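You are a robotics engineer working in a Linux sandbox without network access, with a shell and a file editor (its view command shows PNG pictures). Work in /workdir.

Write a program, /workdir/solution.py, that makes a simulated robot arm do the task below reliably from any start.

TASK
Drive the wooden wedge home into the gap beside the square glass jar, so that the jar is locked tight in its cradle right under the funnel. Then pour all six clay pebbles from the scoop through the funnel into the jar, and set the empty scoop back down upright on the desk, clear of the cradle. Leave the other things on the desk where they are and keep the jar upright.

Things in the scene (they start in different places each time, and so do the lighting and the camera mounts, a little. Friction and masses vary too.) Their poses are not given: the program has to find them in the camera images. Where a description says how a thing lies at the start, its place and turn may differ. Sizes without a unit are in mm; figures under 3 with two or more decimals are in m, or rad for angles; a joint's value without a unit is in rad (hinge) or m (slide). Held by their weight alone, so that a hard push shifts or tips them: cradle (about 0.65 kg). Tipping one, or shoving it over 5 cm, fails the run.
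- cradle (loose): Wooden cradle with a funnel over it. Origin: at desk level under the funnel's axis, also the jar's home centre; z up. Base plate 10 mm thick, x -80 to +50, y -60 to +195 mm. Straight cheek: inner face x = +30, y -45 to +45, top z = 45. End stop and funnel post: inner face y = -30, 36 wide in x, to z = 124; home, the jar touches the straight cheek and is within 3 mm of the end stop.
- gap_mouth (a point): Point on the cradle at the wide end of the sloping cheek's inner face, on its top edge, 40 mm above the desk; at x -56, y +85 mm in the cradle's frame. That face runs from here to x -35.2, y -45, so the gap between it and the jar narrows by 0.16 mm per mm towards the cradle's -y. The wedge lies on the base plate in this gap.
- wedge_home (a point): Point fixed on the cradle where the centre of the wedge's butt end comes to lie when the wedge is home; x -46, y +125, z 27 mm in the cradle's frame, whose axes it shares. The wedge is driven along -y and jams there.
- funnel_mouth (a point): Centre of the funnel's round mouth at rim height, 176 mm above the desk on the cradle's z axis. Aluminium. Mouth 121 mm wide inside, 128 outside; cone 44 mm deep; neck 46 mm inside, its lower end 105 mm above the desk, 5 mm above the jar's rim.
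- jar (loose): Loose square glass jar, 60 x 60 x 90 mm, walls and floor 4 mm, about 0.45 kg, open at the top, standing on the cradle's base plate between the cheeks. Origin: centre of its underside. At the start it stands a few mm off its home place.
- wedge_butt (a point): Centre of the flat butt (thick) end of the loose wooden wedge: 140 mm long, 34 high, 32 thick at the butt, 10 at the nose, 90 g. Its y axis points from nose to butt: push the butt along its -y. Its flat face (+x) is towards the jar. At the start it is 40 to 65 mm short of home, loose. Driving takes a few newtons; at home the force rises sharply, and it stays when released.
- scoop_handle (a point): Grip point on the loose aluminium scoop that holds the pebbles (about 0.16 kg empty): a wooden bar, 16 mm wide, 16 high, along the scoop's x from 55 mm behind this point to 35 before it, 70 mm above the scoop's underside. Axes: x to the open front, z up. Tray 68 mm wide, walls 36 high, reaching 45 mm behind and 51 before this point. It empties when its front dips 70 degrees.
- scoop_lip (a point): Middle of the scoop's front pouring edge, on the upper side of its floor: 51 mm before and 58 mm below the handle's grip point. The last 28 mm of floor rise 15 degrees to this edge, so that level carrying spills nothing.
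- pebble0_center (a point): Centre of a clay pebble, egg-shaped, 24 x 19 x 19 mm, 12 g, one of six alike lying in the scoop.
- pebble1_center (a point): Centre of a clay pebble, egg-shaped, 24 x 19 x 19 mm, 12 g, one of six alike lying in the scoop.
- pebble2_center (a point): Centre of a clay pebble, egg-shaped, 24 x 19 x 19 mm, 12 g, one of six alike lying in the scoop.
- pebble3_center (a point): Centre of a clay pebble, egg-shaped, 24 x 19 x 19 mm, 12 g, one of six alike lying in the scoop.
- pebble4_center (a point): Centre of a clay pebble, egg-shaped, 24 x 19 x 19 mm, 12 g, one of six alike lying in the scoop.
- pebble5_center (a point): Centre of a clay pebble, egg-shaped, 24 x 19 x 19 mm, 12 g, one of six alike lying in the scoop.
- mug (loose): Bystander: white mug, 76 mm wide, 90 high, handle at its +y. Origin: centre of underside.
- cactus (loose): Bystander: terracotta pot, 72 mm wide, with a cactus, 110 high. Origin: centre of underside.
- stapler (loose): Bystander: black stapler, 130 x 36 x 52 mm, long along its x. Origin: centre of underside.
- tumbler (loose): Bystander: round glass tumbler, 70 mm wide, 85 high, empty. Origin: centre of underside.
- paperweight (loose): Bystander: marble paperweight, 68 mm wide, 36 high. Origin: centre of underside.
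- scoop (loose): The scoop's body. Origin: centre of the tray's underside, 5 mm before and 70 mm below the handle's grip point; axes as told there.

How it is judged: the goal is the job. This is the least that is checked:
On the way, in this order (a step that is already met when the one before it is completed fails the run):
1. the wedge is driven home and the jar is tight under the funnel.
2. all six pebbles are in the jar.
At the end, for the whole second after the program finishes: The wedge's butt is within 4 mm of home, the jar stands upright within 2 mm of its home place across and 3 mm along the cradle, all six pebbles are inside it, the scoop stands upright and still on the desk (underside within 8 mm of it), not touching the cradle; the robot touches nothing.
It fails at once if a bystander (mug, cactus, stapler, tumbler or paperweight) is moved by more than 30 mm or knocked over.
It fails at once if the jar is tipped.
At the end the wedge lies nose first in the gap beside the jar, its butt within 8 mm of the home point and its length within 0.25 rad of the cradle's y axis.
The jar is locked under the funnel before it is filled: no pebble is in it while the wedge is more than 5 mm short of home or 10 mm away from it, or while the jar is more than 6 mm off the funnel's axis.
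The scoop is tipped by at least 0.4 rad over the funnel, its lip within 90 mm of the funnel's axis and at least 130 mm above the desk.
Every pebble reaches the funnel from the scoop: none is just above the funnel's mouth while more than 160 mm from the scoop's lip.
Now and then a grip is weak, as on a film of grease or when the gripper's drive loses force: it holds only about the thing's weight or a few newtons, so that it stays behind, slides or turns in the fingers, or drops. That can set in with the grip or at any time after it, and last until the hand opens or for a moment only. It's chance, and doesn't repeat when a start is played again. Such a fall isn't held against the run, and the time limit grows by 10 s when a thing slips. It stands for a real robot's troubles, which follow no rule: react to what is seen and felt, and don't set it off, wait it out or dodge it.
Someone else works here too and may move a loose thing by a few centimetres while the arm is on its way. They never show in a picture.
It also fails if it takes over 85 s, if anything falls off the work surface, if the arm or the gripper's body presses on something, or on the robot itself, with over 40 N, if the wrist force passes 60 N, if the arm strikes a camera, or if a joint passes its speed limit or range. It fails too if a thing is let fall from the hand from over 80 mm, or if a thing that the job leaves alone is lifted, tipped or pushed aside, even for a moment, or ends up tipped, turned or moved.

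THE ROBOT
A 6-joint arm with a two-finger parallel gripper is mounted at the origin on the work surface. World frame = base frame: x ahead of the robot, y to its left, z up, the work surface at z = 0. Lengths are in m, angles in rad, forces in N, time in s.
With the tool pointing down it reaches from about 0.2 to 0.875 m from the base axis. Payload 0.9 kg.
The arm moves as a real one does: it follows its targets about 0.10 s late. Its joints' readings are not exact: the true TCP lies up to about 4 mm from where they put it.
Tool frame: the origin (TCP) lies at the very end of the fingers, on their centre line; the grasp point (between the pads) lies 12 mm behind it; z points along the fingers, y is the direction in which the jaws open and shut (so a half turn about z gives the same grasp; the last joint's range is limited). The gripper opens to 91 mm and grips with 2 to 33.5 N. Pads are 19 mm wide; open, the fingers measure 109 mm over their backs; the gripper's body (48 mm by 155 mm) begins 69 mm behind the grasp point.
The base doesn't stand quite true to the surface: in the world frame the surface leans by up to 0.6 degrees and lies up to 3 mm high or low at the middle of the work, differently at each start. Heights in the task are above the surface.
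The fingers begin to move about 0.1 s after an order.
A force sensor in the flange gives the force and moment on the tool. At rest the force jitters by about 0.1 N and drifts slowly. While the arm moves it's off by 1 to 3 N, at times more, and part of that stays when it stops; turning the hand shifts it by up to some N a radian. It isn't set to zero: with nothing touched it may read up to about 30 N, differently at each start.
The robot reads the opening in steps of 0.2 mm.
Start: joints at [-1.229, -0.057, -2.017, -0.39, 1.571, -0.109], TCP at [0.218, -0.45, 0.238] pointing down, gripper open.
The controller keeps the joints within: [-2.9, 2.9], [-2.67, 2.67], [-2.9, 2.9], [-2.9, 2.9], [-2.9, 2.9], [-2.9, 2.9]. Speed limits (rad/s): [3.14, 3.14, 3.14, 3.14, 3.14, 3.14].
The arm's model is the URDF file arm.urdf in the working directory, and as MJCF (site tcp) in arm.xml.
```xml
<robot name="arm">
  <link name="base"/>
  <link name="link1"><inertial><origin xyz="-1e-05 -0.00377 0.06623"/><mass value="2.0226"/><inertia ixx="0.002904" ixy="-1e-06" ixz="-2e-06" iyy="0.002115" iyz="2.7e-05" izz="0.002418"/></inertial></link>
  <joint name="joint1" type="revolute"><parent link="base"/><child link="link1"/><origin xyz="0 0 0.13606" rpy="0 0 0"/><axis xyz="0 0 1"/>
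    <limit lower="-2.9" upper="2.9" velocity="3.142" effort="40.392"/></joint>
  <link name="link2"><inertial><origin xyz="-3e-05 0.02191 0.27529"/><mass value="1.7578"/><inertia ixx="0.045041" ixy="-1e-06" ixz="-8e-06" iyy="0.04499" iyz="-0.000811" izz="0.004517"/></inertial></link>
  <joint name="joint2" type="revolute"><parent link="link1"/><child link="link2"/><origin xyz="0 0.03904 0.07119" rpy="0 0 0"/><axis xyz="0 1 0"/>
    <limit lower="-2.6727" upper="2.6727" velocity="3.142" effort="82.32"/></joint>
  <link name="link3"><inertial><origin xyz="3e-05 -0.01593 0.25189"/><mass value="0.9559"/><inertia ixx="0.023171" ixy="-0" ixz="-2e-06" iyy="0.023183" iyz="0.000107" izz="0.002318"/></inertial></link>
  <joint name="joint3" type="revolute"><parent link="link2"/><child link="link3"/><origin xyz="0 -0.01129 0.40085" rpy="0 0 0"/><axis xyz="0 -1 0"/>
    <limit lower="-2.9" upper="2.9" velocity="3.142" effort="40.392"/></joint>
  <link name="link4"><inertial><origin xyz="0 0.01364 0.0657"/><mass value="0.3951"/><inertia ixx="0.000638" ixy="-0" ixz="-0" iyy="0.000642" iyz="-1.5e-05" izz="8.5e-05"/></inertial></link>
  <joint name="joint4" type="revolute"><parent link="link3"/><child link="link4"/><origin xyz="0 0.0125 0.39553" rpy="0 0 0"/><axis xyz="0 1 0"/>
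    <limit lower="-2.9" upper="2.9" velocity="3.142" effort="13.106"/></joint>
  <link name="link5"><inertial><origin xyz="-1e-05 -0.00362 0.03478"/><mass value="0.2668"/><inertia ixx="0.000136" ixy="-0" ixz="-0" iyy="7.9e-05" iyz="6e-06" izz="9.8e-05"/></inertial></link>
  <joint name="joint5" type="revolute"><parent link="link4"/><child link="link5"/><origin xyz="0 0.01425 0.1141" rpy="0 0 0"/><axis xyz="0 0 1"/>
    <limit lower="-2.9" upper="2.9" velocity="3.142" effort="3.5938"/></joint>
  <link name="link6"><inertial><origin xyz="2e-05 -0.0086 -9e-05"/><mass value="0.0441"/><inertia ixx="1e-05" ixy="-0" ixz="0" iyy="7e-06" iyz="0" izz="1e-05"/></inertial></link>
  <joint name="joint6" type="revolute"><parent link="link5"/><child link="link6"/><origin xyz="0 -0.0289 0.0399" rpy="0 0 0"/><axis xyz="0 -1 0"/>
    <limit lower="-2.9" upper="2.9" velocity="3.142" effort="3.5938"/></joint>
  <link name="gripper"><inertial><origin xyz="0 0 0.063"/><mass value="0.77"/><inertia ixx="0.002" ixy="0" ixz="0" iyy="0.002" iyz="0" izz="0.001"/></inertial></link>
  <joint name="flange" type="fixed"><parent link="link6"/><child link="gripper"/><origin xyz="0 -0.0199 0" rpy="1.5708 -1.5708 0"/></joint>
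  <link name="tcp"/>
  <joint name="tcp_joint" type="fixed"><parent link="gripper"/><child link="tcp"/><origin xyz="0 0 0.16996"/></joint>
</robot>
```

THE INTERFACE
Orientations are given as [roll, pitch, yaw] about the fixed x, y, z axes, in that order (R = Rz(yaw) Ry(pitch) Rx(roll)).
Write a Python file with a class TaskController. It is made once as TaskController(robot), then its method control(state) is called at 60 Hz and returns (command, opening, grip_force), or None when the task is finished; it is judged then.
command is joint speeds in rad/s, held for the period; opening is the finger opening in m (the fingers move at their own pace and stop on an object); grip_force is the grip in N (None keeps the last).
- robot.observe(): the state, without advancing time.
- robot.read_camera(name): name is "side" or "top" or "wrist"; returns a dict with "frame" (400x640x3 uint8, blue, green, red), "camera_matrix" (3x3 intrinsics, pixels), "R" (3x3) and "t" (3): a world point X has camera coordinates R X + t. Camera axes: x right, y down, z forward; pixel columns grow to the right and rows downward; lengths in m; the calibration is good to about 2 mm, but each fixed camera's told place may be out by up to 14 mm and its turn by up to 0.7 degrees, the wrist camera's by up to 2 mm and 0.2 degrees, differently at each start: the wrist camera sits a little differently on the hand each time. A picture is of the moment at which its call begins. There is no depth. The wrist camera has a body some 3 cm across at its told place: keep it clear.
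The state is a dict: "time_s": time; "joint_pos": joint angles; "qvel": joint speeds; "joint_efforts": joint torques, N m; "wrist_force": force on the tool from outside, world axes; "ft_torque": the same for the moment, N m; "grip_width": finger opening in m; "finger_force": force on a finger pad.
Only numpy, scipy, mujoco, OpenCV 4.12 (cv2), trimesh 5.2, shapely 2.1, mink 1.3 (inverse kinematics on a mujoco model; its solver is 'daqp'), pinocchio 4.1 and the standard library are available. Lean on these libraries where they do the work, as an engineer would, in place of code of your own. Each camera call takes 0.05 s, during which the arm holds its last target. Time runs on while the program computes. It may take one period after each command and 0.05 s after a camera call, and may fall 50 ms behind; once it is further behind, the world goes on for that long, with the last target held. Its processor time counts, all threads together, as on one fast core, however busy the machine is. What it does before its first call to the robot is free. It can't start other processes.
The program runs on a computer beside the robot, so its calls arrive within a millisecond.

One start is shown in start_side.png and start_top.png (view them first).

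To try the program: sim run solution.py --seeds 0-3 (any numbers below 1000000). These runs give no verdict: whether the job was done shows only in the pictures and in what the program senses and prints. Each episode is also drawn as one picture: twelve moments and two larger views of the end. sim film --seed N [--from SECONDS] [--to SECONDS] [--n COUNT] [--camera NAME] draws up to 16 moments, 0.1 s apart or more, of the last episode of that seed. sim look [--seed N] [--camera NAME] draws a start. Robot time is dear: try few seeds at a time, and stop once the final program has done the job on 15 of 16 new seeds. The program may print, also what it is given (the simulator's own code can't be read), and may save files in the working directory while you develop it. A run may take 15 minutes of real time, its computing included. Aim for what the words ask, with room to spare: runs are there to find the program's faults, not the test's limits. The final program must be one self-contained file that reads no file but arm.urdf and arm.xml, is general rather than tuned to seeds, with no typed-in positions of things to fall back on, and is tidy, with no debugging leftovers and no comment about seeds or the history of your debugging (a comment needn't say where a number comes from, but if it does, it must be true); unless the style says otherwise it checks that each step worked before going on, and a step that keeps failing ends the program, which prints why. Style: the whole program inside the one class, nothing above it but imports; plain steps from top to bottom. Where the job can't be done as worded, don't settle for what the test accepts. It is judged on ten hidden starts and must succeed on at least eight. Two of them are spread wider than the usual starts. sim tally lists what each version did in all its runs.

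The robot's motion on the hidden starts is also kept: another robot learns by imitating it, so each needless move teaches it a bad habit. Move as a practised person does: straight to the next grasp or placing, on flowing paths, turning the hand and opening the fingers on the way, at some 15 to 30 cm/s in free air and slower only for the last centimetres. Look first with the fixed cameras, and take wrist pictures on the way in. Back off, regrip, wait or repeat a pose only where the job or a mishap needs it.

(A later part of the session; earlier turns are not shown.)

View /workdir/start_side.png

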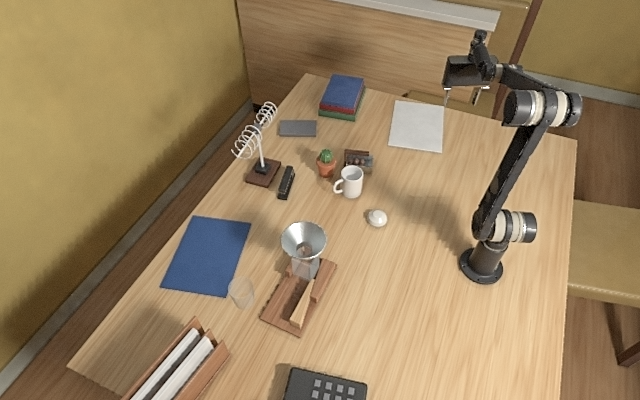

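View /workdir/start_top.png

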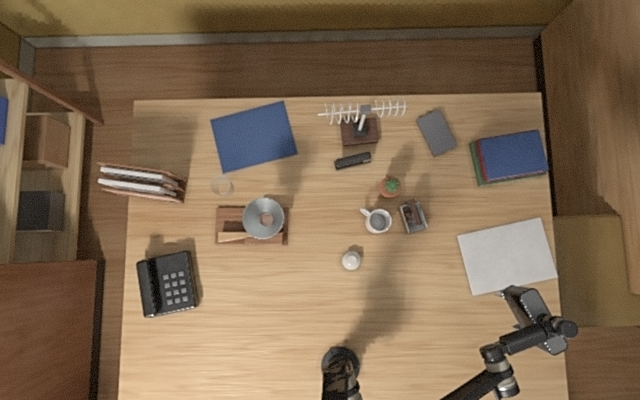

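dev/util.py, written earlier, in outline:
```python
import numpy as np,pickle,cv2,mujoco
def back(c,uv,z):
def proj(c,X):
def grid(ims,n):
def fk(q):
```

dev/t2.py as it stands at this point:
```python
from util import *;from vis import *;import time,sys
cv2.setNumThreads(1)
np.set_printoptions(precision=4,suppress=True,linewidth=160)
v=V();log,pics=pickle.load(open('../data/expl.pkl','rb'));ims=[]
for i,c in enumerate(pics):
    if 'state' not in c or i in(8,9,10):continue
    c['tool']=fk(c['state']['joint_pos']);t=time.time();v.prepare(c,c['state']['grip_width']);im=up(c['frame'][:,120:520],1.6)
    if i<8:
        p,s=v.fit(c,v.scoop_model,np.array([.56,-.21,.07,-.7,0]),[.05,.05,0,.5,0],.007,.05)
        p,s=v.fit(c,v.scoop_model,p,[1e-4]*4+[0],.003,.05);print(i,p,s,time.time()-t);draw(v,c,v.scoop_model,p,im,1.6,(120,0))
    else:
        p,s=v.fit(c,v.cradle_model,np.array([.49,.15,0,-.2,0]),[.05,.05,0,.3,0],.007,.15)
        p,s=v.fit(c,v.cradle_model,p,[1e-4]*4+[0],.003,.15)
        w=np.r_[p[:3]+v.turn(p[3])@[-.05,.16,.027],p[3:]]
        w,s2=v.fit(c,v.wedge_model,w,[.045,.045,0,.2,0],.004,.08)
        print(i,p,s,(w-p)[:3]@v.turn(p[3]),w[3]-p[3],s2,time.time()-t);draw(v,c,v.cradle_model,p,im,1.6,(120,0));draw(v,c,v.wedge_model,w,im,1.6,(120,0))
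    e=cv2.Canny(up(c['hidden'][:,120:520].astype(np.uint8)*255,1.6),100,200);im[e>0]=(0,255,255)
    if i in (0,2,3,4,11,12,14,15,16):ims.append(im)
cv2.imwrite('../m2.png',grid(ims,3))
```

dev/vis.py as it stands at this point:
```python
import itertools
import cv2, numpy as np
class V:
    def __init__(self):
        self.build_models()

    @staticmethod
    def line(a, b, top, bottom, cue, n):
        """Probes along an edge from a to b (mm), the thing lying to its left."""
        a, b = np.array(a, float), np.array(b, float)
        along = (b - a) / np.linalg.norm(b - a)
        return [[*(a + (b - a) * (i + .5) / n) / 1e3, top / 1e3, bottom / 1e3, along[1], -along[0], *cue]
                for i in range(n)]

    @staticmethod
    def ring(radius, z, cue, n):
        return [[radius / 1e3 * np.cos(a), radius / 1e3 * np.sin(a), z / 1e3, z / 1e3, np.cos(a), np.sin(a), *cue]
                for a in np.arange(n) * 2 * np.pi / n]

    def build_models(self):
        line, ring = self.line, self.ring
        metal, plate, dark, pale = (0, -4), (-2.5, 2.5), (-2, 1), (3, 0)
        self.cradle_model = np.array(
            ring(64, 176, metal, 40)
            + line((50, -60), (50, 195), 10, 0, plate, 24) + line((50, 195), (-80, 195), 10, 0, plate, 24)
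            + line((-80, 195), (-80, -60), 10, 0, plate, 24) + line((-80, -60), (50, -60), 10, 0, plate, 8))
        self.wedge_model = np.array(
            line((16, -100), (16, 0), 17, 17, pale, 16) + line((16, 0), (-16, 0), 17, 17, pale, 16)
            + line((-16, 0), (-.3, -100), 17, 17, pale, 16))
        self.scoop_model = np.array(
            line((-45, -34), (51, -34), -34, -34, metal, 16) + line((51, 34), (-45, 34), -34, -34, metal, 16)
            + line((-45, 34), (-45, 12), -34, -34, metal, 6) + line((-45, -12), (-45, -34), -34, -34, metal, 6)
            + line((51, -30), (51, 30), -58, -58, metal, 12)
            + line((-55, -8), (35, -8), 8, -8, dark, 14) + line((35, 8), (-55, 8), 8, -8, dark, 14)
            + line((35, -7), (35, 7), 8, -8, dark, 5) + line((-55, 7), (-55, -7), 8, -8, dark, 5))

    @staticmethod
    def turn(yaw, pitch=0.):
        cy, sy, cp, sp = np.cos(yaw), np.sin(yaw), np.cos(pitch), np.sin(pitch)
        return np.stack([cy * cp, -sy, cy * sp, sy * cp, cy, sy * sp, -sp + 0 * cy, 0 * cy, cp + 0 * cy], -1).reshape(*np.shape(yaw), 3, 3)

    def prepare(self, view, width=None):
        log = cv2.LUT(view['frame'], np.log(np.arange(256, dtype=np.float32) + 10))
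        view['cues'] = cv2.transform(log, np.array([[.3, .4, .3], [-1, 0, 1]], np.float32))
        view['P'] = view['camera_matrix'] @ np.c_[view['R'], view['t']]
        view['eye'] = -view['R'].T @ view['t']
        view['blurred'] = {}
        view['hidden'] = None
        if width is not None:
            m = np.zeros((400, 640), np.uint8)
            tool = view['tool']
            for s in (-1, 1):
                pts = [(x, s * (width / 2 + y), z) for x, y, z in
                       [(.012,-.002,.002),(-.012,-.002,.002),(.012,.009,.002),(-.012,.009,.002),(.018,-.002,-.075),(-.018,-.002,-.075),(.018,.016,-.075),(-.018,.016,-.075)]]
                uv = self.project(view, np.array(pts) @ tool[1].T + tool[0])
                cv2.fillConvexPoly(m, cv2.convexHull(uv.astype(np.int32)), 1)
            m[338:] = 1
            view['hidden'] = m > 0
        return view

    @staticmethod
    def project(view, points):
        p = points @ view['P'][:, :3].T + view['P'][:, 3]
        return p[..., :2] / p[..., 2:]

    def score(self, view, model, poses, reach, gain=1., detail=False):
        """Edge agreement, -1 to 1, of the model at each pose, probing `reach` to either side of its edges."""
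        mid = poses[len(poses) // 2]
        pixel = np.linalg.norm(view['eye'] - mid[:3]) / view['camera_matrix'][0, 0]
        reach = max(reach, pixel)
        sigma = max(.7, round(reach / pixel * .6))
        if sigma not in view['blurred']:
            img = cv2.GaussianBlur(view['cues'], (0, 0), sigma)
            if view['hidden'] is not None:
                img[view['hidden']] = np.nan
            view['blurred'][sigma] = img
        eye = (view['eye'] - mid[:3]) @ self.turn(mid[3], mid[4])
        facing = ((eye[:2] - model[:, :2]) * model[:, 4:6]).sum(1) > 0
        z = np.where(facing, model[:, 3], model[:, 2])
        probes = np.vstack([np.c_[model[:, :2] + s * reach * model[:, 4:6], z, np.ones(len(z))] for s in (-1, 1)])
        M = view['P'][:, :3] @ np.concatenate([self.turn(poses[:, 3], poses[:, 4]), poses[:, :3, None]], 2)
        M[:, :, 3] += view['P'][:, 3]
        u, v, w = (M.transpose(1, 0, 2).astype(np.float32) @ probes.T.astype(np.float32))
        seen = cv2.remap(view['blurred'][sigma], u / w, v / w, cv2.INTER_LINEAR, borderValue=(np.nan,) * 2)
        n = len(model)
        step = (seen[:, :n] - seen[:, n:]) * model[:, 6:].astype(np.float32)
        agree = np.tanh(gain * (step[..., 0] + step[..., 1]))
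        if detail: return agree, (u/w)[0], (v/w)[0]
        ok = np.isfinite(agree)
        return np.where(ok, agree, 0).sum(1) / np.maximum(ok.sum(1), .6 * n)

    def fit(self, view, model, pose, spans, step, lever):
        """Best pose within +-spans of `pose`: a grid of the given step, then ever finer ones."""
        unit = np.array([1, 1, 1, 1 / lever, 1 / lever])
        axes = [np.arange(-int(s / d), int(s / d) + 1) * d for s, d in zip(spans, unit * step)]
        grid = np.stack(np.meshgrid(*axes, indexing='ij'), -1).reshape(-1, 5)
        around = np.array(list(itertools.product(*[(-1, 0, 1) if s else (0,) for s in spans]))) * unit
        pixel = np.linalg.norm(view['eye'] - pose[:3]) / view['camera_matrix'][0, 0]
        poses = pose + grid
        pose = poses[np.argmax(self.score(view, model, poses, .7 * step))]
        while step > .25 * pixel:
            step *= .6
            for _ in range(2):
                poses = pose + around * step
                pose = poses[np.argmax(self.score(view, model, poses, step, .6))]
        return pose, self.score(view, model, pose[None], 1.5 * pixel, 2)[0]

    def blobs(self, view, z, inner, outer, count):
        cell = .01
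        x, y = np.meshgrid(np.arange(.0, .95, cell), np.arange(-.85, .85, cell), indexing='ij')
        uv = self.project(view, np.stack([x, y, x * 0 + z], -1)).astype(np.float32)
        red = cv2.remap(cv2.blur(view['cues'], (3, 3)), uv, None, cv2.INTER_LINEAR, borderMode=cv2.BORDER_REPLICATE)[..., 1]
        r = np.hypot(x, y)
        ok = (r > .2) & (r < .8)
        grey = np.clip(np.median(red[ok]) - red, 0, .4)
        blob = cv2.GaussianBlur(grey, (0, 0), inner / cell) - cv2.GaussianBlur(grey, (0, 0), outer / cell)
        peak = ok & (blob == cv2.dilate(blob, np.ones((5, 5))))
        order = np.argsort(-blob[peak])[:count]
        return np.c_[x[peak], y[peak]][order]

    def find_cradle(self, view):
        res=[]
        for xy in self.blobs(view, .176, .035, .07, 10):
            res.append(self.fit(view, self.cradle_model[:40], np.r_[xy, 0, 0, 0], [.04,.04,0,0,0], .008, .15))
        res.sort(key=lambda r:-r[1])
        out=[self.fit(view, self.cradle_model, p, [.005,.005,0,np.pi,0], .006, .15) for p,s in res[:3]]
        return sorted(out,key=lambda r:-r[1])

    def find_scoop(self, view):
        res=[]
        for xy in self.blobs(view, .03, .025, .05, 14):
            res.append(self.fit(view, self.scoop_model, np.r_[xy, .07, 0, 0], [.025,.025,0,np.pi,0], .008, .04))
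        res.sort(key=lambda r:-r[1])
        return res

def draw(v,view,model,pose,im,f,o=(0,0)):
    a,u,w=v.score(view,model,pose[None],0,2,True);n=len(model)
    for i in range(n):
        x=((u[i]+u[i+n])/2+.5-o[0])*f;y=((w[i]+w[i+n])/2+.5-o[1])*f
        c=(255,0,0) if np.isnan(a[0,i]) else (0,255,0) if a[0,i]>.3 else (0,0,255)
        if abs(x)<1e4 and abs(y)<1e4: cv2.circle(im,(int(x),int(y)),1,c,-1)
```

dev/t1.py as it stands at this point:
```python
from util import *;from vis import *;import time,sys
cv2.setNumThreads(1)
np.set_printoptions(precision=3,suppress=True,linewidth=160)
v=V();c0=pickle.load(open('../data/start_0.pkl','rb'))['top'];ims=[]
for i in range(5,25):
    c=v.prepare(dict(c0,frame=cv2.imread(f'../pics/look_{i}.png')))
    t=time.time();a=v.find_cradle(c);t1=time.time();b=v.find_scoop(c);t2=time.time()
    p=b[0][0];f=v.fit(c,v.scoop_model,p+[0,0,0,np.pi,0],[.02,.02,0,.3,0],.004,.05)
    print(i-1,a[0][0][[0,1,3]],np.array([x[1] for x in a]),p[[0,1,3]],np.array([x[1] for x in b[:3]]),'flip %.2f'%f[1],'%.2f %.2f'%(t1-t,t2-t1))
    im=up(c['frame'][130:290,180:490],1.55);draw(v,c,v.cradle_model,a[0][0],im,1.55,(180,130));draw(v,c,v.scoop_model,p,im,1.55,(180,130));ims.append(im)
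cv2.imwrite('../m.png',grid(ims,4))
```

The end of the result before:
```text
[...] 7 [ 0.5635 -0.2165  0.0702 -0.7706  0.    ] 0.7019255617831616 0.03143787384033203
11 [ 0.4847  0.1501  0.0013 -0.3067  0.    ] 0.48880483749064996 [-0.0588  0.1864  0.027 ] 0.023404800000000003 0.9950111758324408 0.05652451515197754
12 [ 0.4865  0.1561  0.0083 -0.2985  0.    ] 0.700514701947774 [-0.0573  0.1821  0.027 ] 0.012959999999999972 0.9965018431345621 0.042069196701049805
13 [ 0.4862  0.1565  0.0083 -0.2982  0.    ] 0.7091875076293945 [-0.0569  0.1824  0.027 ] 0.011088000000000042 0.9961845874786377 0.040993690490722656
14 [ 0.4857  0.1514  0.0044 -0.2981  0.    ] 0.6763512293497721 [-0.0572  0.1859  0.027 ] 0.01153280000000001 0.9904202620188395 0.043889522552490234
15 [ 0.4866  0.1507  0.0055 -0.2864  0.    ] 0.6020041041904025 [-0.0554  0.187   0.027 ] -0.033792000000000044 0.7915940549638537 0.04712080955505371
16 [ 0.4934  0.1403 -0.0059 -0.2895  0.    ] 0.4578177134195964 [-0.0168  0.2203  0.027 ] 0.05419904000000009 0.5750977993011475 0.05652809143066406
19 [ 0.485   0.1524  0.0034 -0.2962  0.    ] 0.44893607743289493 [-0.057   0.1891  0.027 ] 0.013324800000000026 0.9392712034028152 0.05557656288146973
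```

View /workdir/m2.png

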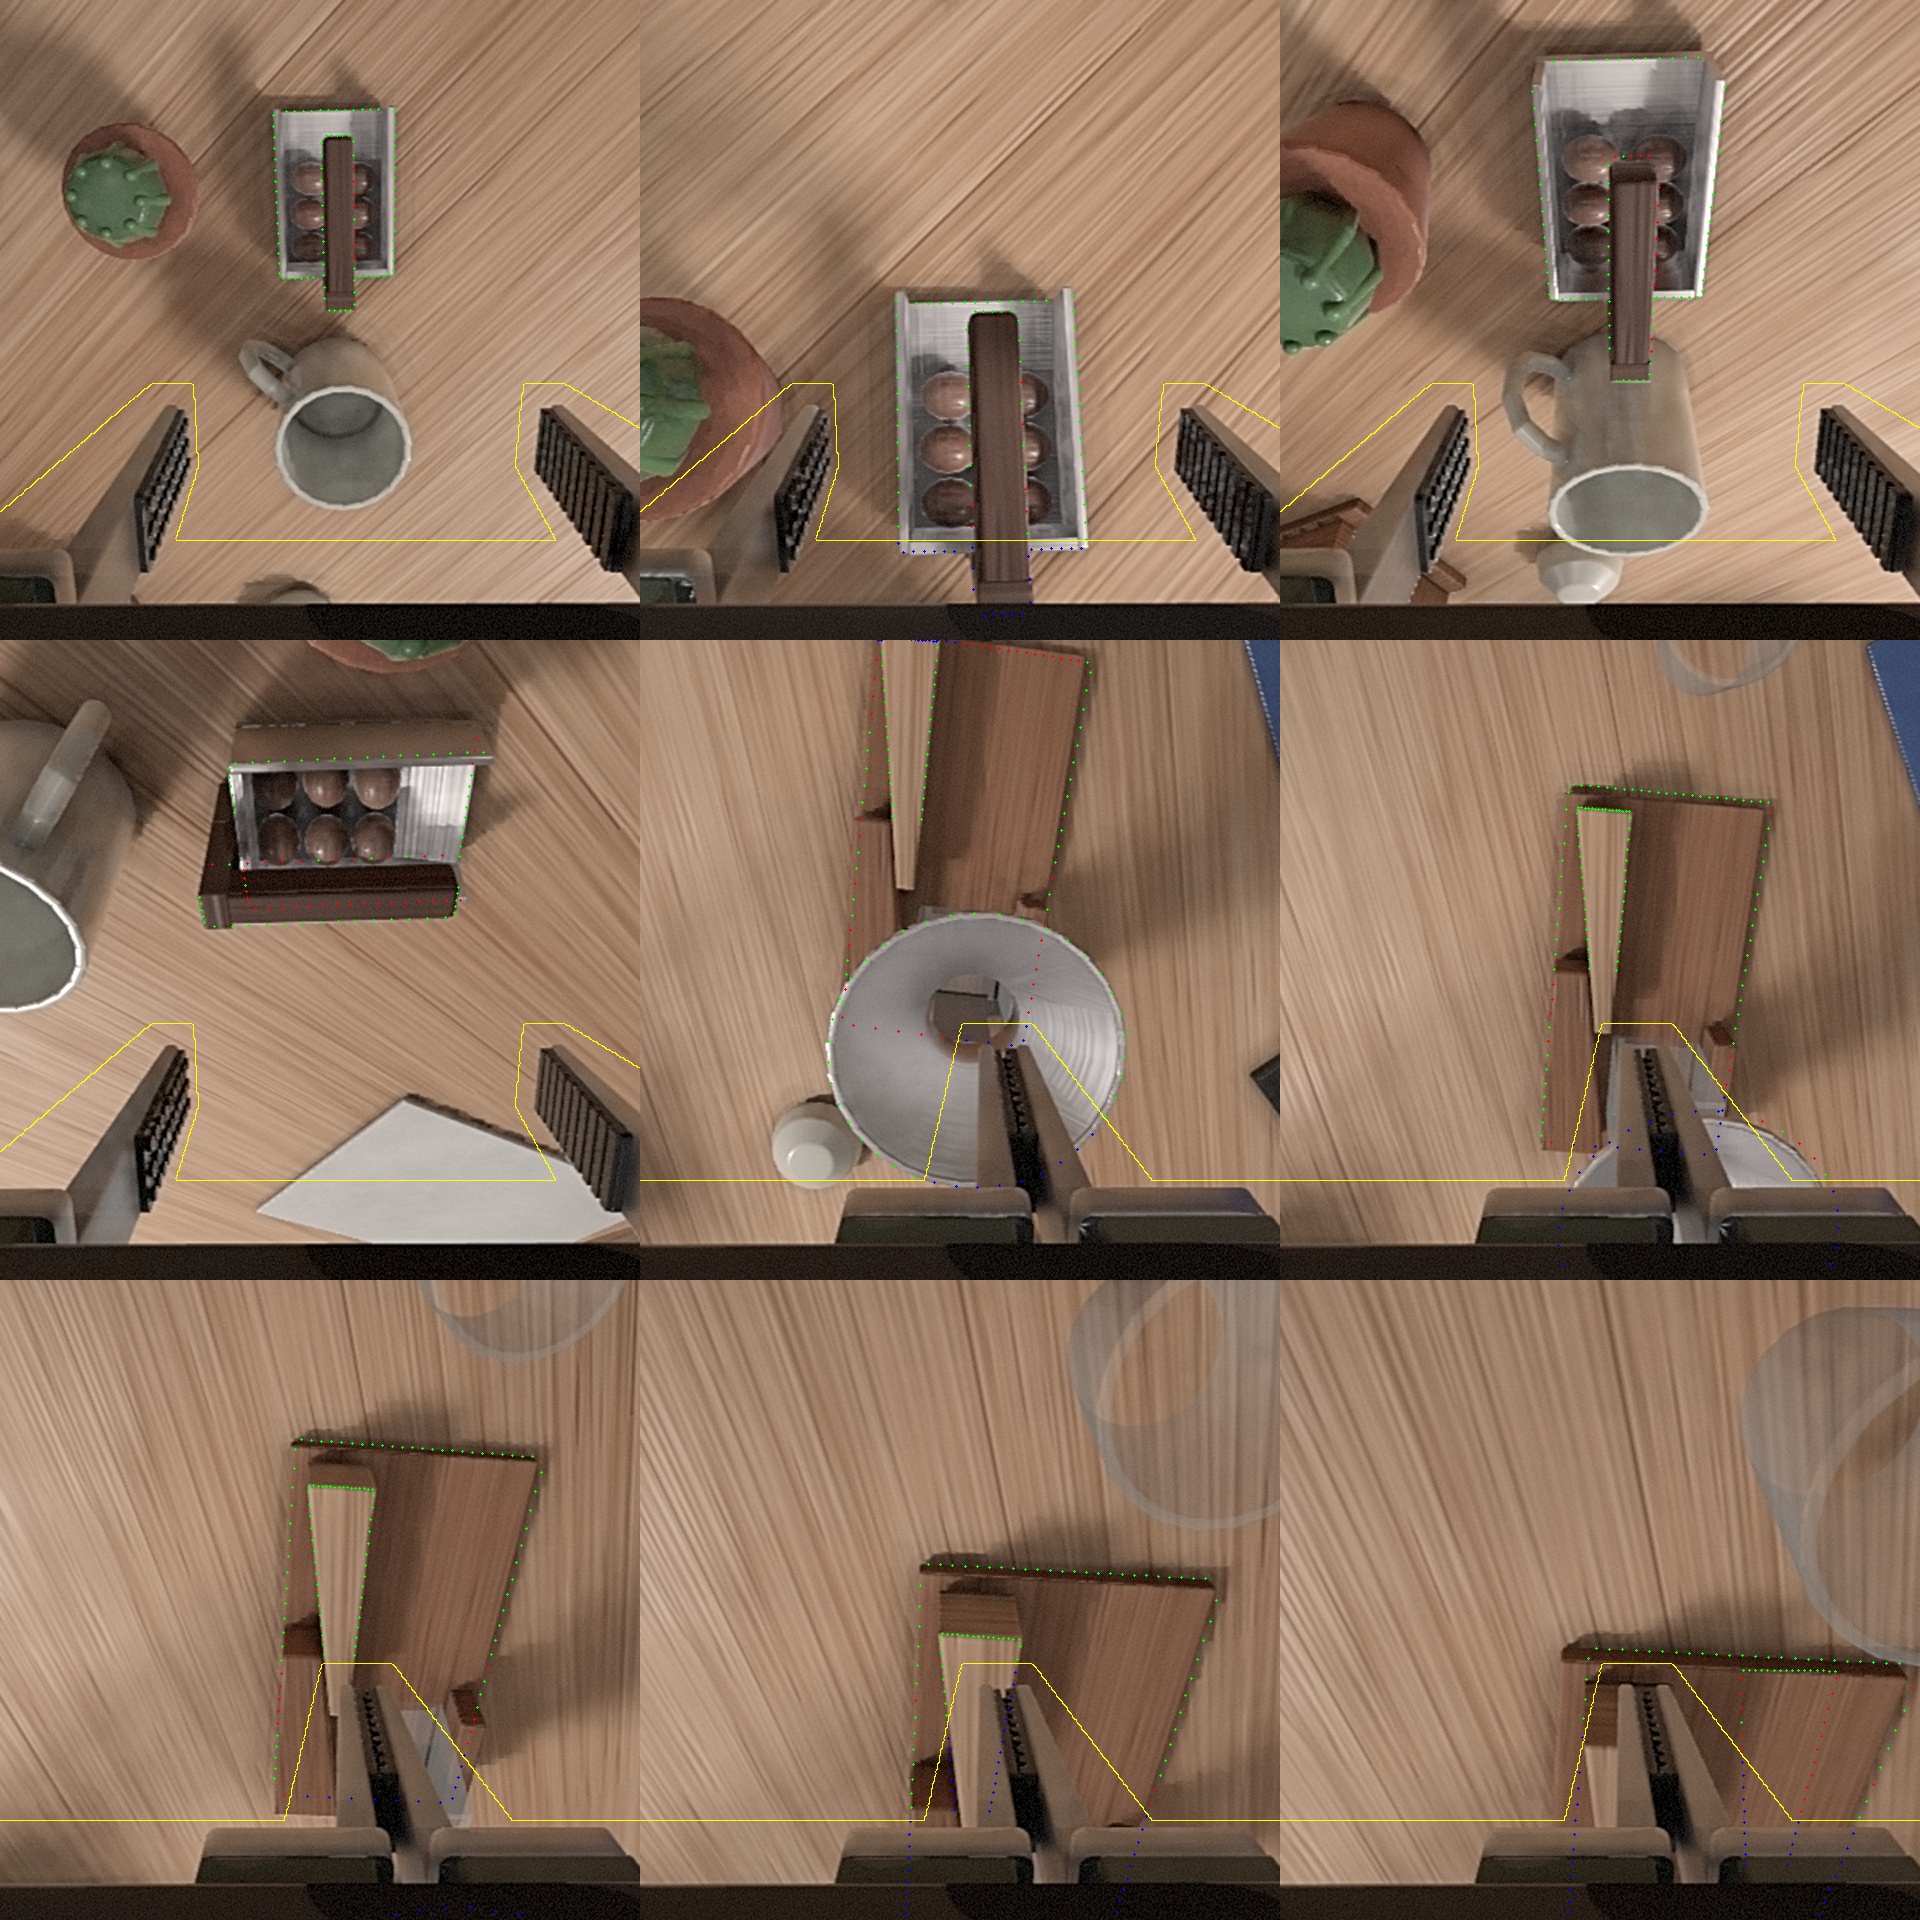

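```bash
cd /workdir/dev; cat > t3.py <<'E'
from util import *
log,pics=pickle.load(open('../data/expl.pkl','rb'))
def ch(f):
    l=np.log(f.astype(np.float32)+10);o=[f]
    for c,s in ((l[...,2]-l[...,0],250),(l[...,2]-l[...,1],500)):
        c=cv2.GaussianBlur(c,(0,0),.7);o.append(cv2.cvtColor(np.clip(128+(c-np.median(c))*s,0,255).astype(np.uint8),cv2.COLOR_GRAY2BGR))
    return o
rows=[np.hstack([up(x,2) for x in ch(pics[14]['frame'][60:340,200:500])])]
for i in (7,15,21,16):
    rows.append(np.hstack([up(x,4) for x in ch(cv2.imread(f'../pics/look_{i+1}.png')[180:250,305:455])]))
cv2.imwrite('../m.png',np.vstack(rows))
E
python t3.py
```

View /workdir/m.png

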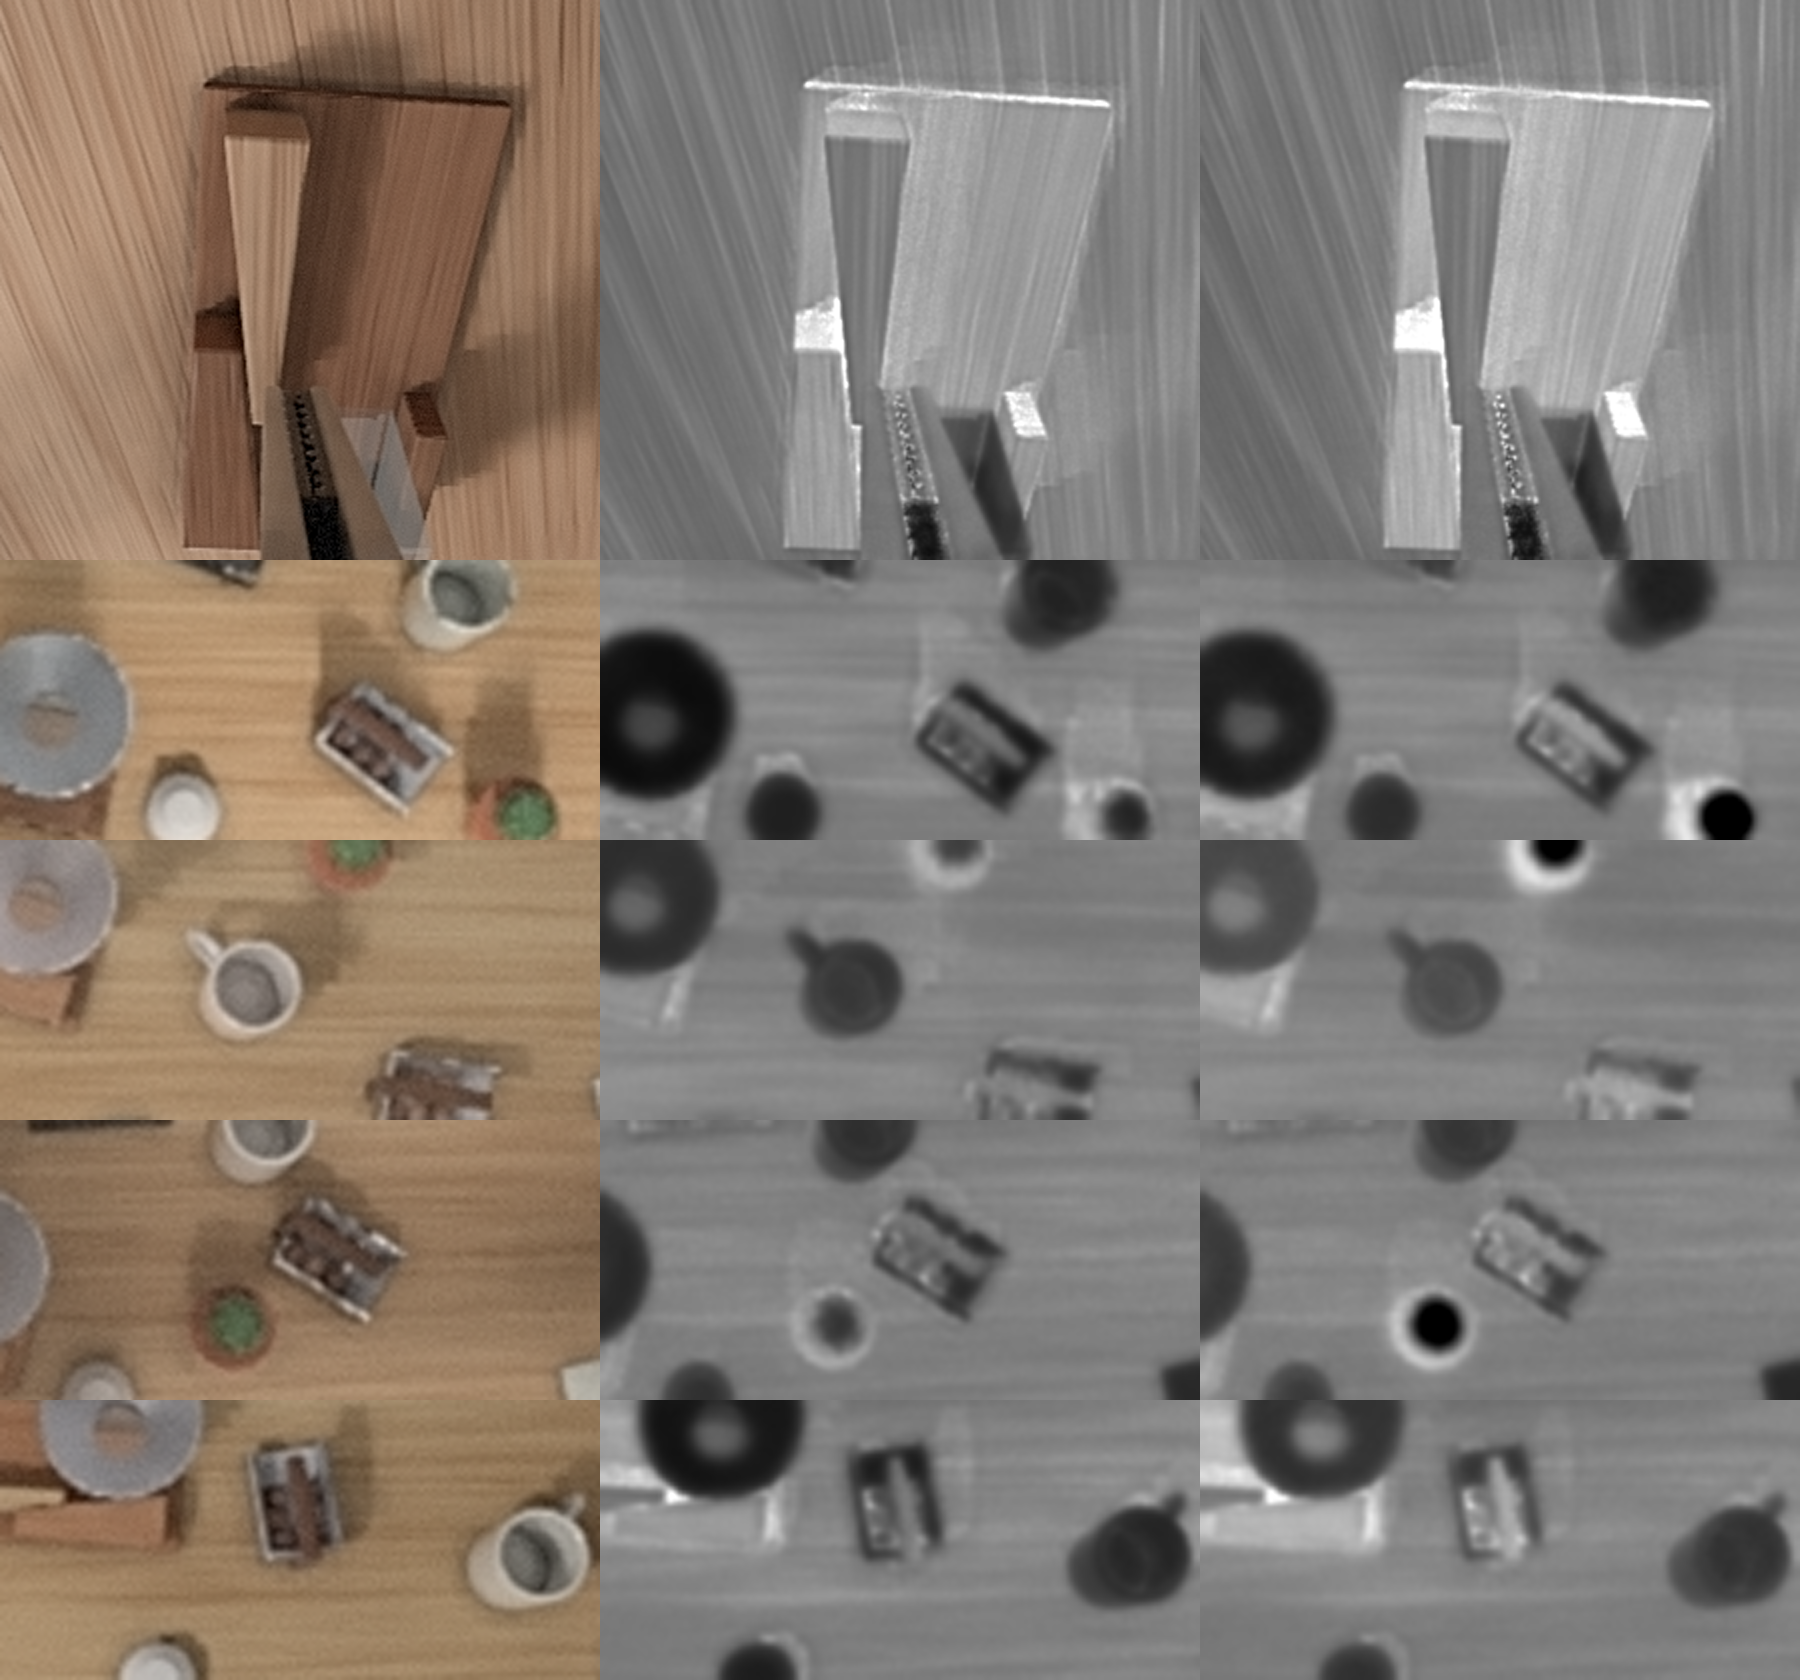

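```bash
cd /workdir; time (for s in $(seq 24 83); do sim look --seed $s --camera top >/dev/null; done); cd dev; python - <<'E'
import re
s=open('vis.py').read()
s=s.replace("[[.3, .4, .3], [-1, 0, 1]]","[[.3, .4, .3], [-.7, -.6, 1.3]]")
s=s.replace("metal, plate, dark, pale = (0, -4), (-2.5, 2.5), (-2, 1), (3, 0)","metal, plate, dark, pale = (0, -5), (-.3, 7), (-.7, 4), (1.5, -4)")
s=s.replace("""            + line((-55, -8), (35, -8), 8, -8, dark, 14) + line((35, 8), (-55, 8), 8, -8, dark, 14)
            + line((35, -7), (35, 7), 8, -8, dark, 5) + line((-55, 7), (-55, -7), 8, -8, dark, 5))""","""            + line((-55, -8), (35, -8), 8, -6, dark, 18) + line((35, 8), (-55, 8), 8, -6, dark, 18)
            + line((35, -7), (35, 7), 8, -6, dark, 8) + line((-55, 7), (-55, -7), 8, -6, (-2, 0), 4))""")
a=s.index("    def blobs");b=s.index("def draw")
s=s[:a]+'''    def spots(self, z, rate, count):
        x, y = np.meshgrid(np.arange(.1, .85, .01), np.arange(-.7, .7, .01), indexing='ij')
        places = np.stack([x, y, np.full_like(x, z), 0 * x, 0 * x], -1)
        rating = rate(places)
        peak = (rating == cv2.dilate(rating, np.ones((7, 7)))) & (abs(np.hypot(x, y) - .52) < .3)
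        return places[peak][np.argsort(-rating[peak])[:count]]

    def find_cradle(self, view):
        rate = lambda p: self.score(view, self.cradle_model[:40:2], p.reshape(-1, 5), .01).reshape(p.shape[:2])
        out=[self.fit(view, self.cradle_model, p, [.009,.009,0,np.pi,0], .008, .15) for p in self.spots(0, rate, 4)]
        return sorted(out,key=lambda r:-r[1])

    def find_scoop(self, view):
        red = view['cues'][..., 1]
        busy = cv2.GaussianBlur(np.minimum(abs(cv2.GaussianBlur(red, (0, 0), 1) - cv2.GaussianBlur(red, (0, 0), 2.5)), .06), (0, 0), 8)
        rate = lambda p: cv2.remap(busy, self.project(view, p[..., :3] - [0, 0, .04]).astype(np.float32), None, cv2.INTER_LINEAR)
        res=[]
        for i,p in enumerate(self.spots(.07, rate, 12)):
            res.append((*self.fit(view, self.scoop_model, p, [.025,.025,0,np.pi,0], .006, .04),i))
        res.sort(key=lambda r:-r[1])
        return res

'''+s[b:]
open('vis.py','w').write(s)
s=open('t1.py').read()
s=s.replace("range(5,25)","range(5,85)").replace("'flip","b[0][2],'flip").replace("grid(ims,4)","grid([cv2.resize(i,None,fx=.66,fy=.66,interpolation=cv2.INTER_AREA) for i in ims[20:]],6)")
open('t1.py','w').write(s)
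E
python t1.py; python t2.py
```

```text
4 [ 0.596  0.091 -0.303] [0.716 0.489 0.391 0.345] [ 0.542 -0.137  2.305] [0.74  0.425 0.401] 5 flip 0.50 0.04 0.13
5 [ 0.573  0.183 -0.166] [0.702 0.463 0.33  0.312] [ 0.595 -0.2   -2.4  ] [0.772 0.557 0.549] 5 flip 0.58 0.04 0.13
6 [0.623 0.202 0.17 ] [0.566 0.338 0.313 0.305] [ 0.459 -0.346 -0.229] [0.669 0.442 0.374] 2 flip 0.58 0.03 0.12
7 [ 0.501  0.043 -0.213] [0.677 0.324 0.29  0.261] [ 0.489 -0.236 -2.282] [0.799 0.488 0.389] 0 flip 0.67 0.03 0.11
8 [0.608 0.255 0.065] [0.58  0.447 0.309 0.271] [ 0.549 -0.071 -2.455] [0.848 0.508 0.399] 0 flip 0.68 0.03 0.11
9 [0.618 0.11  0.141] [0.604 0.394 0.343 0.343] [ 0.66  -0.189  2.531] [0.881 0.576 0.464] 5 flip 0.56 0.03 0.11
10 [ 0.583  0.044 -0.309] [0.607 0.378 0.349 0.341] [ 0.523 -0.253  2.627] [0.872 0.427 0.344] 0 flip 0.60 0.03 0.11
11 [ 0.543  0.14  -0.306] [0.819 0.429 0.396 0.393] [ 0.602 -0.179  0.109] [0.68  0.498 0.425] 5 flip 0.64 0.02 0.11
12 [ 0.488  0.046 -0.247] [0.649 0.419 0.272 0.236] [ 0.567 -0.097 -2.779] [0.822 0.518 0.407] 1 flip 0.61 0.03 0.11
13 [ 0.557  0.018 -0.192] [0.611 0.418 0.402 0.214] [ 0.656 -0.255  0.868] [0.886 0.368 0.364] 0 flip 0.69 0.03 0.13
14 [0.513 0.207 0.134] [0.721 0.412 0.258 0.257] [ 0.528 -0.141  2.132] [0.676 0.593 0.424] 5 flip 0.49 0.03 0.11
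15 [ 0.577  0.055 -0.335] [0.635 0.442 0.341 0.322] [ 0.425 -0.281 -1.759] [0.696 0.434 0.423] 1 flip 0.64 0.03 0.13
16 [ 0.605 -0.014 -0.092] [0.719 0.354 0.255 0.234] [ 0.556 -0.168  0.172] [0.743 0.389 0.384] 2 flip 0.58 0.03 0.12
17 [ 0.603 -0.053 -0.158] [0.617 0.363 0.3   0.252] [ 0.442 -0.263  1.082] [0.678 0.445 0.444] 1 flip 0.39 0.03 0.12
18 [ 0.536  0.147 -0.351] [0.671 0.414 0.352 0.285] [ 0.499 -0.287 -2.646] [0.829 0.473 0.367] 0 flip 0.67 0.03 0.12
19 [ 0.501  0.254 -0.305] [0.6   0.394 0.334 0.198] [ 0.527 -0.391  1.178] [0.85  0.463 0.458] 0 flip 0.57 0.03 0.11
20 [ 0.549  0.234 -0.07 ] [0.573 0.426 0.347 0.267] [ 0.63  -0.263  1.819] [0.669 0.526 0.406] 7 flip 0.37 0.03 0.11
21 [ 0.506  0.115 -0.283] [0.586 0.362 0.318 0.228] [ 0.528 -0.205  1.001] [0.627 0.411 0.381] 1 flip 0.72 0.02 0.12
22 [0.492 0.188 0.074] [0.754 0.327 0.314 0.255] [ 0.522 -0.301 -2.269] [0.847 0.466 0.405] 2 flip 0.64 0.03 0.12
23 [ 0.565  0.17  -0.299] [0.746 0.473 0.34  0.335] [ 0.478 -0.091 -1.595] [0.728 0.471 0.432] 3 flip 0.60 0.03 0.12
24 [ 0.483  0.138 -0.056] [0.7   0.375 0.331 0.236] [ 0.408 -0.292 -2.981] [0.87  0.593 0.404] 1 flip 0.71 0.03 0.11
25 [ 0.494  0.173 -0.089] [0.694 0.385 0.257 0.226] [ 0.663 -0.227 -3.013] [0.749 0.428 0.382] 4 flip 0.52 0.03 0.12
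26 [0.66  0.004 0.042] [0.748 0.371 0.353 0.303] [ 0.526 -0.423  2.1  ] [0.789 0.447 0.4  ] 4 flip 0.52 0.04 0.12
27 [ 0.541  0.084 -0.125] [0.713 0.461 0.345 0.281] [ 0.664 -0.184  1.2  ] [0.805 0.549 0.382] 2 flip 0.60 0.03 0.12
28 [0.504 0.018 0.138] [0.715 0.358 0.254 0.233] [ 0.572 -0.163 -2.01 ] [0.671 0.364 0.34 ] 2 flip 0.56 0.03 0.12
29 [ 0.557 -0.012 -0.164] [0.731 0.364 0.3   0.225] [ 0.614 -0.226  0.163] [0.68  0.43  0.393] 4 flip 0.61 0.03 0.12
30 [0.531 0.21  0.046] [0.738 0.382 0.342 0.174] [ 0.551 -0.349  2.681] [0.842 0.412 0.334] 0 flip 0.59 0.03 0.12
31 [ 0.526  0.071 -0.077] [0.589 0.449 0.305 0.261] [ 0.468 -0.178 -0.821] [0.672 0.619 0.408] 4 flip 0.66 0.03 0.13
32 [ 0.455  0.185 -0.131] [0.722 0.361 0.338 0.31 ] [ 0.516 -0.278  0.9  ] [0.799 0.525 0.432] 4 flip 0.55 0.03 0.12
33 [ 0.512  0.089 -0.215] [0.734 0.321 0.313 0.274] [ 0.569 -0.337 -0.242] [0.766 0.443 0.406] 2 flip 0.69 0.03 0.12
34 [0.465 0.114 0.025] [0.629 0.349 0.313 0.293] [ 0.462 -0.214 -1.268] [0.644 0.49  0.433] 5 flip 0.58 0.03 0.11
35 [0.509 0.176 0.218] [0.574 0.332 0.311 0.284] [ 0.585 -0.259 -0.868] [0.684 0.314 0.311] 1 flip 0.62 0.03 0.12
36 [ 0.459  0.169 -0.116] [0.599 0.48  0.334 0.283] [ 0.59  -0.013  2.045] [0.751 0.417 0.405] 1 flip 0.50 0.03 0.13
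37 [0.504 0.034 0.121] [0.777 0.235 0.227 0.189] [ 0.407 -0.352 -0.245] [0.835 0.511 0.341] 1 flip 0.69 0.03 0.13
38 [ 0.529 -0.014  0.005] [0.72  0.373 0.223 0.221] [ 0.486 -0.198  1.318] [0.66  0.426 0.356] 4 flip 0.44 0.03 0.12
39 [ 0.552  0.23  -0.161] [0.696 0.452 0.303 0.253] [ 0.595 -0.336  2.646] [0.929 0.491 0.387] 0 flip 0.65 0.03 0.12
40 [ 0.536  0.166 -0.278] [0.722 0.397 0.286 0.265] [ 0.591 -0.227  0.9  ] [0.8   0.417 0.307] 1 flip 0.64 0.03 0.13
41 [0.531 0.106 0.157] [0.694 0.312 0.252 0.236] [ 0.568 -0.304 -3.058] [0.825 0.556 0.327] 2 flip 0.60 0.03 0.13
42 [0.542 0.095 0.039] [0.667 0.4   0.327 0.275] [ 0.44  -0.271  1.614] [0.649 0.44  0.417] 4 flip 0.38 0.03 0.12
43 [0.501 0.077 0.132] [0.627 0.378 0.266 0.218] [ 0.567 -0.277  2.008] [0.716 0.597 0.472] 8 flip 0.41 0.03 0.12
44 [0.506 0.032 0.266] [0.722 0.403 0.26  0.239] [ 0.535 -0.267 -3.013] [0.893 0.633 0.329] 0 flip 0.69 0.03 0.12
45 [ 0.541 -0.004  0.155] [0.641 0.402 0.34  0.233] [ 0.401 -0.285  0.818] [0.751 0.419 0.354] 0 flip 0.44 0.03 0.13
46 [0.62  0.176 0.016] [0.623 0.436 0.418 0.293] [ 0.591 -0.386  1.582] [0.814 0.399 0.388] 1 flip 0.55 0.02 0.11
47 [ 0.5    0.005 -0.258] [0.669 0.32  0.293 0.264] [ 0.574 -0.33   2.945] [0.858 0.533 0.529] 3 flip 0.64 0.03 0.11
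48 [0.575 0.127 0.036] [0.742 0.499 0.384 0.291] [ 0.632 -0.309  1.328] [0.71  0.384 0.369] 2 flip 0.46 0.03 0.11
49 [0.513 0.093 0.062] [0.683 0.359 0.332 0.248] [ 0.605 -0.275 -2.291] [0.849 0.454 0.346] 0 flip 0.70 0.03 0.13
50 [0.585 0.158 0.23 ] [0.681 0.412 0.356 0.302] [ 0.603 -0.102 -0.035] [0.732 0.408 0.355] 3 flip 0.69 0.04 0.12
51 [0.537 0.063 0.21 ] [0.65  0.359 0.335 0.312] [ 0.427 -0.159 -2.381] [0.574 0.434 0.411] 4 flip 0.52 0.03 0.13
52 [ 0.524  0.223 -0.312] [0.714 0.334 0.307 0.245] [ 0.485 -0.108  2.741] [0.748 0.542 0.419] 7 flip 0.51 0.03 0.13
53 [0.613 0.057 0.186] [0.682 0.44  0.369 0.355] [ 0.577 -0.199  2.981] [0.698 0.486 0.381] 1 flip 0.66 0.04 0.13
54 [ 0.501  0.081 -0.009] [0.61  0.386 0.285 0.243] [ 0.449 -0.146  0.949] [0.734 0.47  0.326] 1 flip 0.55 0.03 0.12
55 [ 0.582  0.1   -0.25 ] [0.585 0.418 0.333 0.317] [ 0.508 -0.251 -1.669] [0.647 0.435 0.43 ] 6 flip 0.60 0.03 0.13
56 [0.566 0.117 0.087] [0.633 0.421 0.388 0.34 ] [ 0.611 -0.307  1.442] [0.854 0.594 0.485] 4 flip 0.56 0.03 0.13
57 [ 0.54   0.007 -0.118] [0.735 0.419 0.418 0.181] [ 0.606 -0.217  0.032] [0.689 0.54  0.372] 4 flip 0.60 0.03 0.14
58 [ 0.516  0.012 -0.209] [0.69  0.223 0.215 0.207] [ 0.479 -0.239 -2.61 ] [0.729 0.396 0.387] 2 flip 0.58 0.04 0.15
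59 [ 0.588  0.115 -0.122] [0.573 0.392 0.366 0.344] [ 0.516 -0.291 -2.364] [0.771 0.605 0.41 ] 0 flip 0.70 0.04 0.13
60 [0.512 0.16  0.207] [0.615 0.409 0.268 0.256] [ 0.585 -0.236 -2.173] [0.761 0.419 0.401] 1 flip 0.64 0.03 0.13
61 [0.467 0.184 0.092] [0.688 0.401 0.327 0.297] [ 0.625 -0.249  1.187] [0.669 0.414 0.414] 2 flip 0.69 0.04 0.13
62 [ 0.536  0.203 -0.163] [0.735 0.361 0.353 0.314] [ 0.648 -0.188  3.035] [0.931 0.495 0.361] 0 flip 0.63 0.03 0.15
63 [ 0.485  0.217 -0.016] [0.609 0.304 0.291 0.29 ] [ 0.661 -0.147  2.068] [0.607 0.413 0.402] 6 flip 0.42 0.03 0.15
64 [ 0.544  0.065 -0.159] [0.635 0.531 0.359 0.356] [ 0.656 -0.025 -2.045] [0.558 0.527 0.441] 6 flip 0.52 0.04 0.13
65 [0.484 0.166 0.119] [0.57  0.359 0.331 0.263] [ 0.485 -0.102  1.451] [0.774 0.454 0.412] 0 flip 0.51 0.03 0.13
66 [0.607 0.05  0.032] [0.705 0.344 0.319 0.303] [ 0.51  -0.117  0.15 ] [0.762 0.467 0.441] 1 flip 0.58 0.03 0.15
67 [ 0.598  0.055 -0.166] [0.697 0.528 0.404 0.338] [ 0.447 -0.17  -2.1  ] [0.713 0.6   0.526] 5 flip 0.59 0.03 0.13
68 [0.518 0.181 0.078] [0.534 0.341 0.268 0.258] [ 0.411 -0.219 -2.419] [0.785 0.428 0.426] 0 flip 0.63 0.03 0.14
69 [0.647 0.044 0.099] [0.746 0.451 0.443 0.36 ] [ 0.587 -0.283 -2.85 ] [0.81  0.371 0.356] 4 flip 0.58 0.03 0.13
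70 [0.548 0.235 0.231] [0.79  0.341 0.323 0.26 ] [ 0.614 -0.103 -2.882] [0.802 0.46  0.444] 3 flip 0.57 0.03 0.12
71 [ 0.652 -0.018  0.047] [0.66  0.355 0.274 0.239] [ 0.541 -0.323  0.715] [0.658 0.439 0.355] 1 flip 0.50 0.03 0.14
72 [ 0.578 -0.037 -0.299] [0.639 0.336 0.251 0.242] [ 0.442 -0.314  0.51 ] [0.685 0.435 0.425] 3 flip 0.46 0.03 0.13
73 [0.624 0.154 0.237] [0.632 0.451 0.315 0.254] [ 0.637 -0.207 -2.364] [0.85  0.47  0.386] 2 flip 0.64 0.03 0.13
74 [0.516 0.004 0.06 ] [0.734 0.465 0.427 0.275] [ 0.547 -0.304  0.082] [0.859 0.44  0.394] 0 flip 0.69 0.03 0.14
75 [0.601 0.036 0.095] [0.781 0.308 0.21  0.194] [ 0.529 -0.173  2.809] [0.797 0.454 0.375] 3 flip 0.54 0.03 0.12
76 [0.609 0.173 0.07 ] [0.766 0.503 0.29  0.261] [ 0.419 -0.231  0.75 ] [0.847 0.61  0.462] 1 flip 0.62 0.03 0.13
77 [ 0.48   0.01  -0.143] [0.767 0.378 0.252 0.214] [ 0.555 -0.152 -2.782] [0.795 0.483 0.454] 3 flip 0.63 0.03 0.12
78 [0.488 0.19  0.142] [0.711 0.384 0.377 0.269] [ 0.592 -0.393 -2.7  ] [0.718 0.513 0.44 ] 4 flip 0.57 0.03 0.12
79 [ 0.615 -0.028 -0.327] [0.659 0.323 0.26  0.241] [ 0.439 -0.323  2.563] [0.767 0.379 0.341] 3 flip 0.52 0.03 0.13
80 [ 0.669 -0.034 -0.028] [0.66  0.448 0.285 0.252] [ 0.557 -0.408 -0.865] [0.739 0.46  0.391] 5 flip 0.67 0.04 0.14
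81 [0.572 0.113 0.047] [0.684 0.399 0.36  0.351] [ 0.68  -0.24  -1.972] [0.736 0.44  0.434] 0 flip 0.60 0.03 0.13
82 [0.6   0.102 0.202] [0.716 0.507 0.375 0.374] [ 0.496 -0.258  2.25 ] [0.754 0.549 0.441] 6 flip 0.50 0.03 0.14
83 [ 0.497  0.008 -0.118] [0.731 0.335 0.256 0.203] [ 0.602 -0.339 -0.191] [0.713 0.441 0.436] 0 flip 0.68 0.03 0.14
0 [ 0.5612 -0.2136  0.0719 -0.7636  0.    ] 0.8221996013934796 0.03125882148742676
1 [ 0.5615 -0.2135  0.0712 -0.767   0.    ] 0.8465929533305921 0.030131101608276367
2 [ 0.5616 -0.2137  0.0694 -0.7708  0.    ] 0.8235117594401041 0.03631877899169922
3 [ 0.5615 -0.2142  0.0737 -0.7673  0.    ] 0.6578793158897986 0.034749507904052734
4 [ 0.5623 -0.2161  0.074  -0.7586  0.    ] 0.48894574091984677 0.038190603256225586
5 [ 0.5625 -0.2158  0.0696 -0.7648  0.    ] 0.8436858103825495 0.03923988342285156
6 [ 0.5662 -0.2155  0.0699 -0.7715  0.    ] 0.7689861150888296 0.030353784561157227
7 [ 0.5634 -0.2166  0.0702 -0.7612  0.    ] 0.7740300985483023 0.022276878356933594
11 [ 0.4845  0.1505  0.0017 -0.3029  0.    ] 0.5468457810422207 [-0.0577  0.1867  0.027 ] 0.017408000000000035 0.9962795011458858 0.040557146072387695
12 [ 0.4862  0.1539  0.0044 -0.296   0.    ] 0.7510714073703714 [-0.0569  0.1845  0.027 ] 0.009964800000000051 0.9973832766215006 0.04008150100708008
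13 [ 0.4886  0.1523  0.     -0.2818  0.    ] 0.7066655158996582 [-0.0571  0.1865  0.027 ] -0.003023999999999971 0.9958818753560384 0.03855609893798828
14 [ 0.4862  0.1503  0.0019 -0.2955  0.    ] 0.7146175172593858 [-0.0575  0.1862  0.027 ] 0.0127776 0.9924194018046061 0.0452730655670166
15 [ 0.4862  0.1504  0.0047 -0.2892  0.    ] 0.637287457784017 [-0.0558  0.1874  0.027 ] -0.012364800000000065 0.8065517743428549 0.04911470413208008
16 [ 0.4861  0.1503  0.0048 -0.2866  0.    ] 0.49198224809434676 [-0.0182  0.2207  0.027 ] 0.05419904000000009 0.5525782354946794 0.0454258918762207
19 [ 0.4851  0.1525  0.0027 -0.2934  0.    ] 0.4826901175759055 [-0.056   0.1842  0.027 ] 0.009408000000000027 0.8997730255126953 0.040433645248413086

real	2m33.322s
user	0m1.814s
sys	0m0.483s
```

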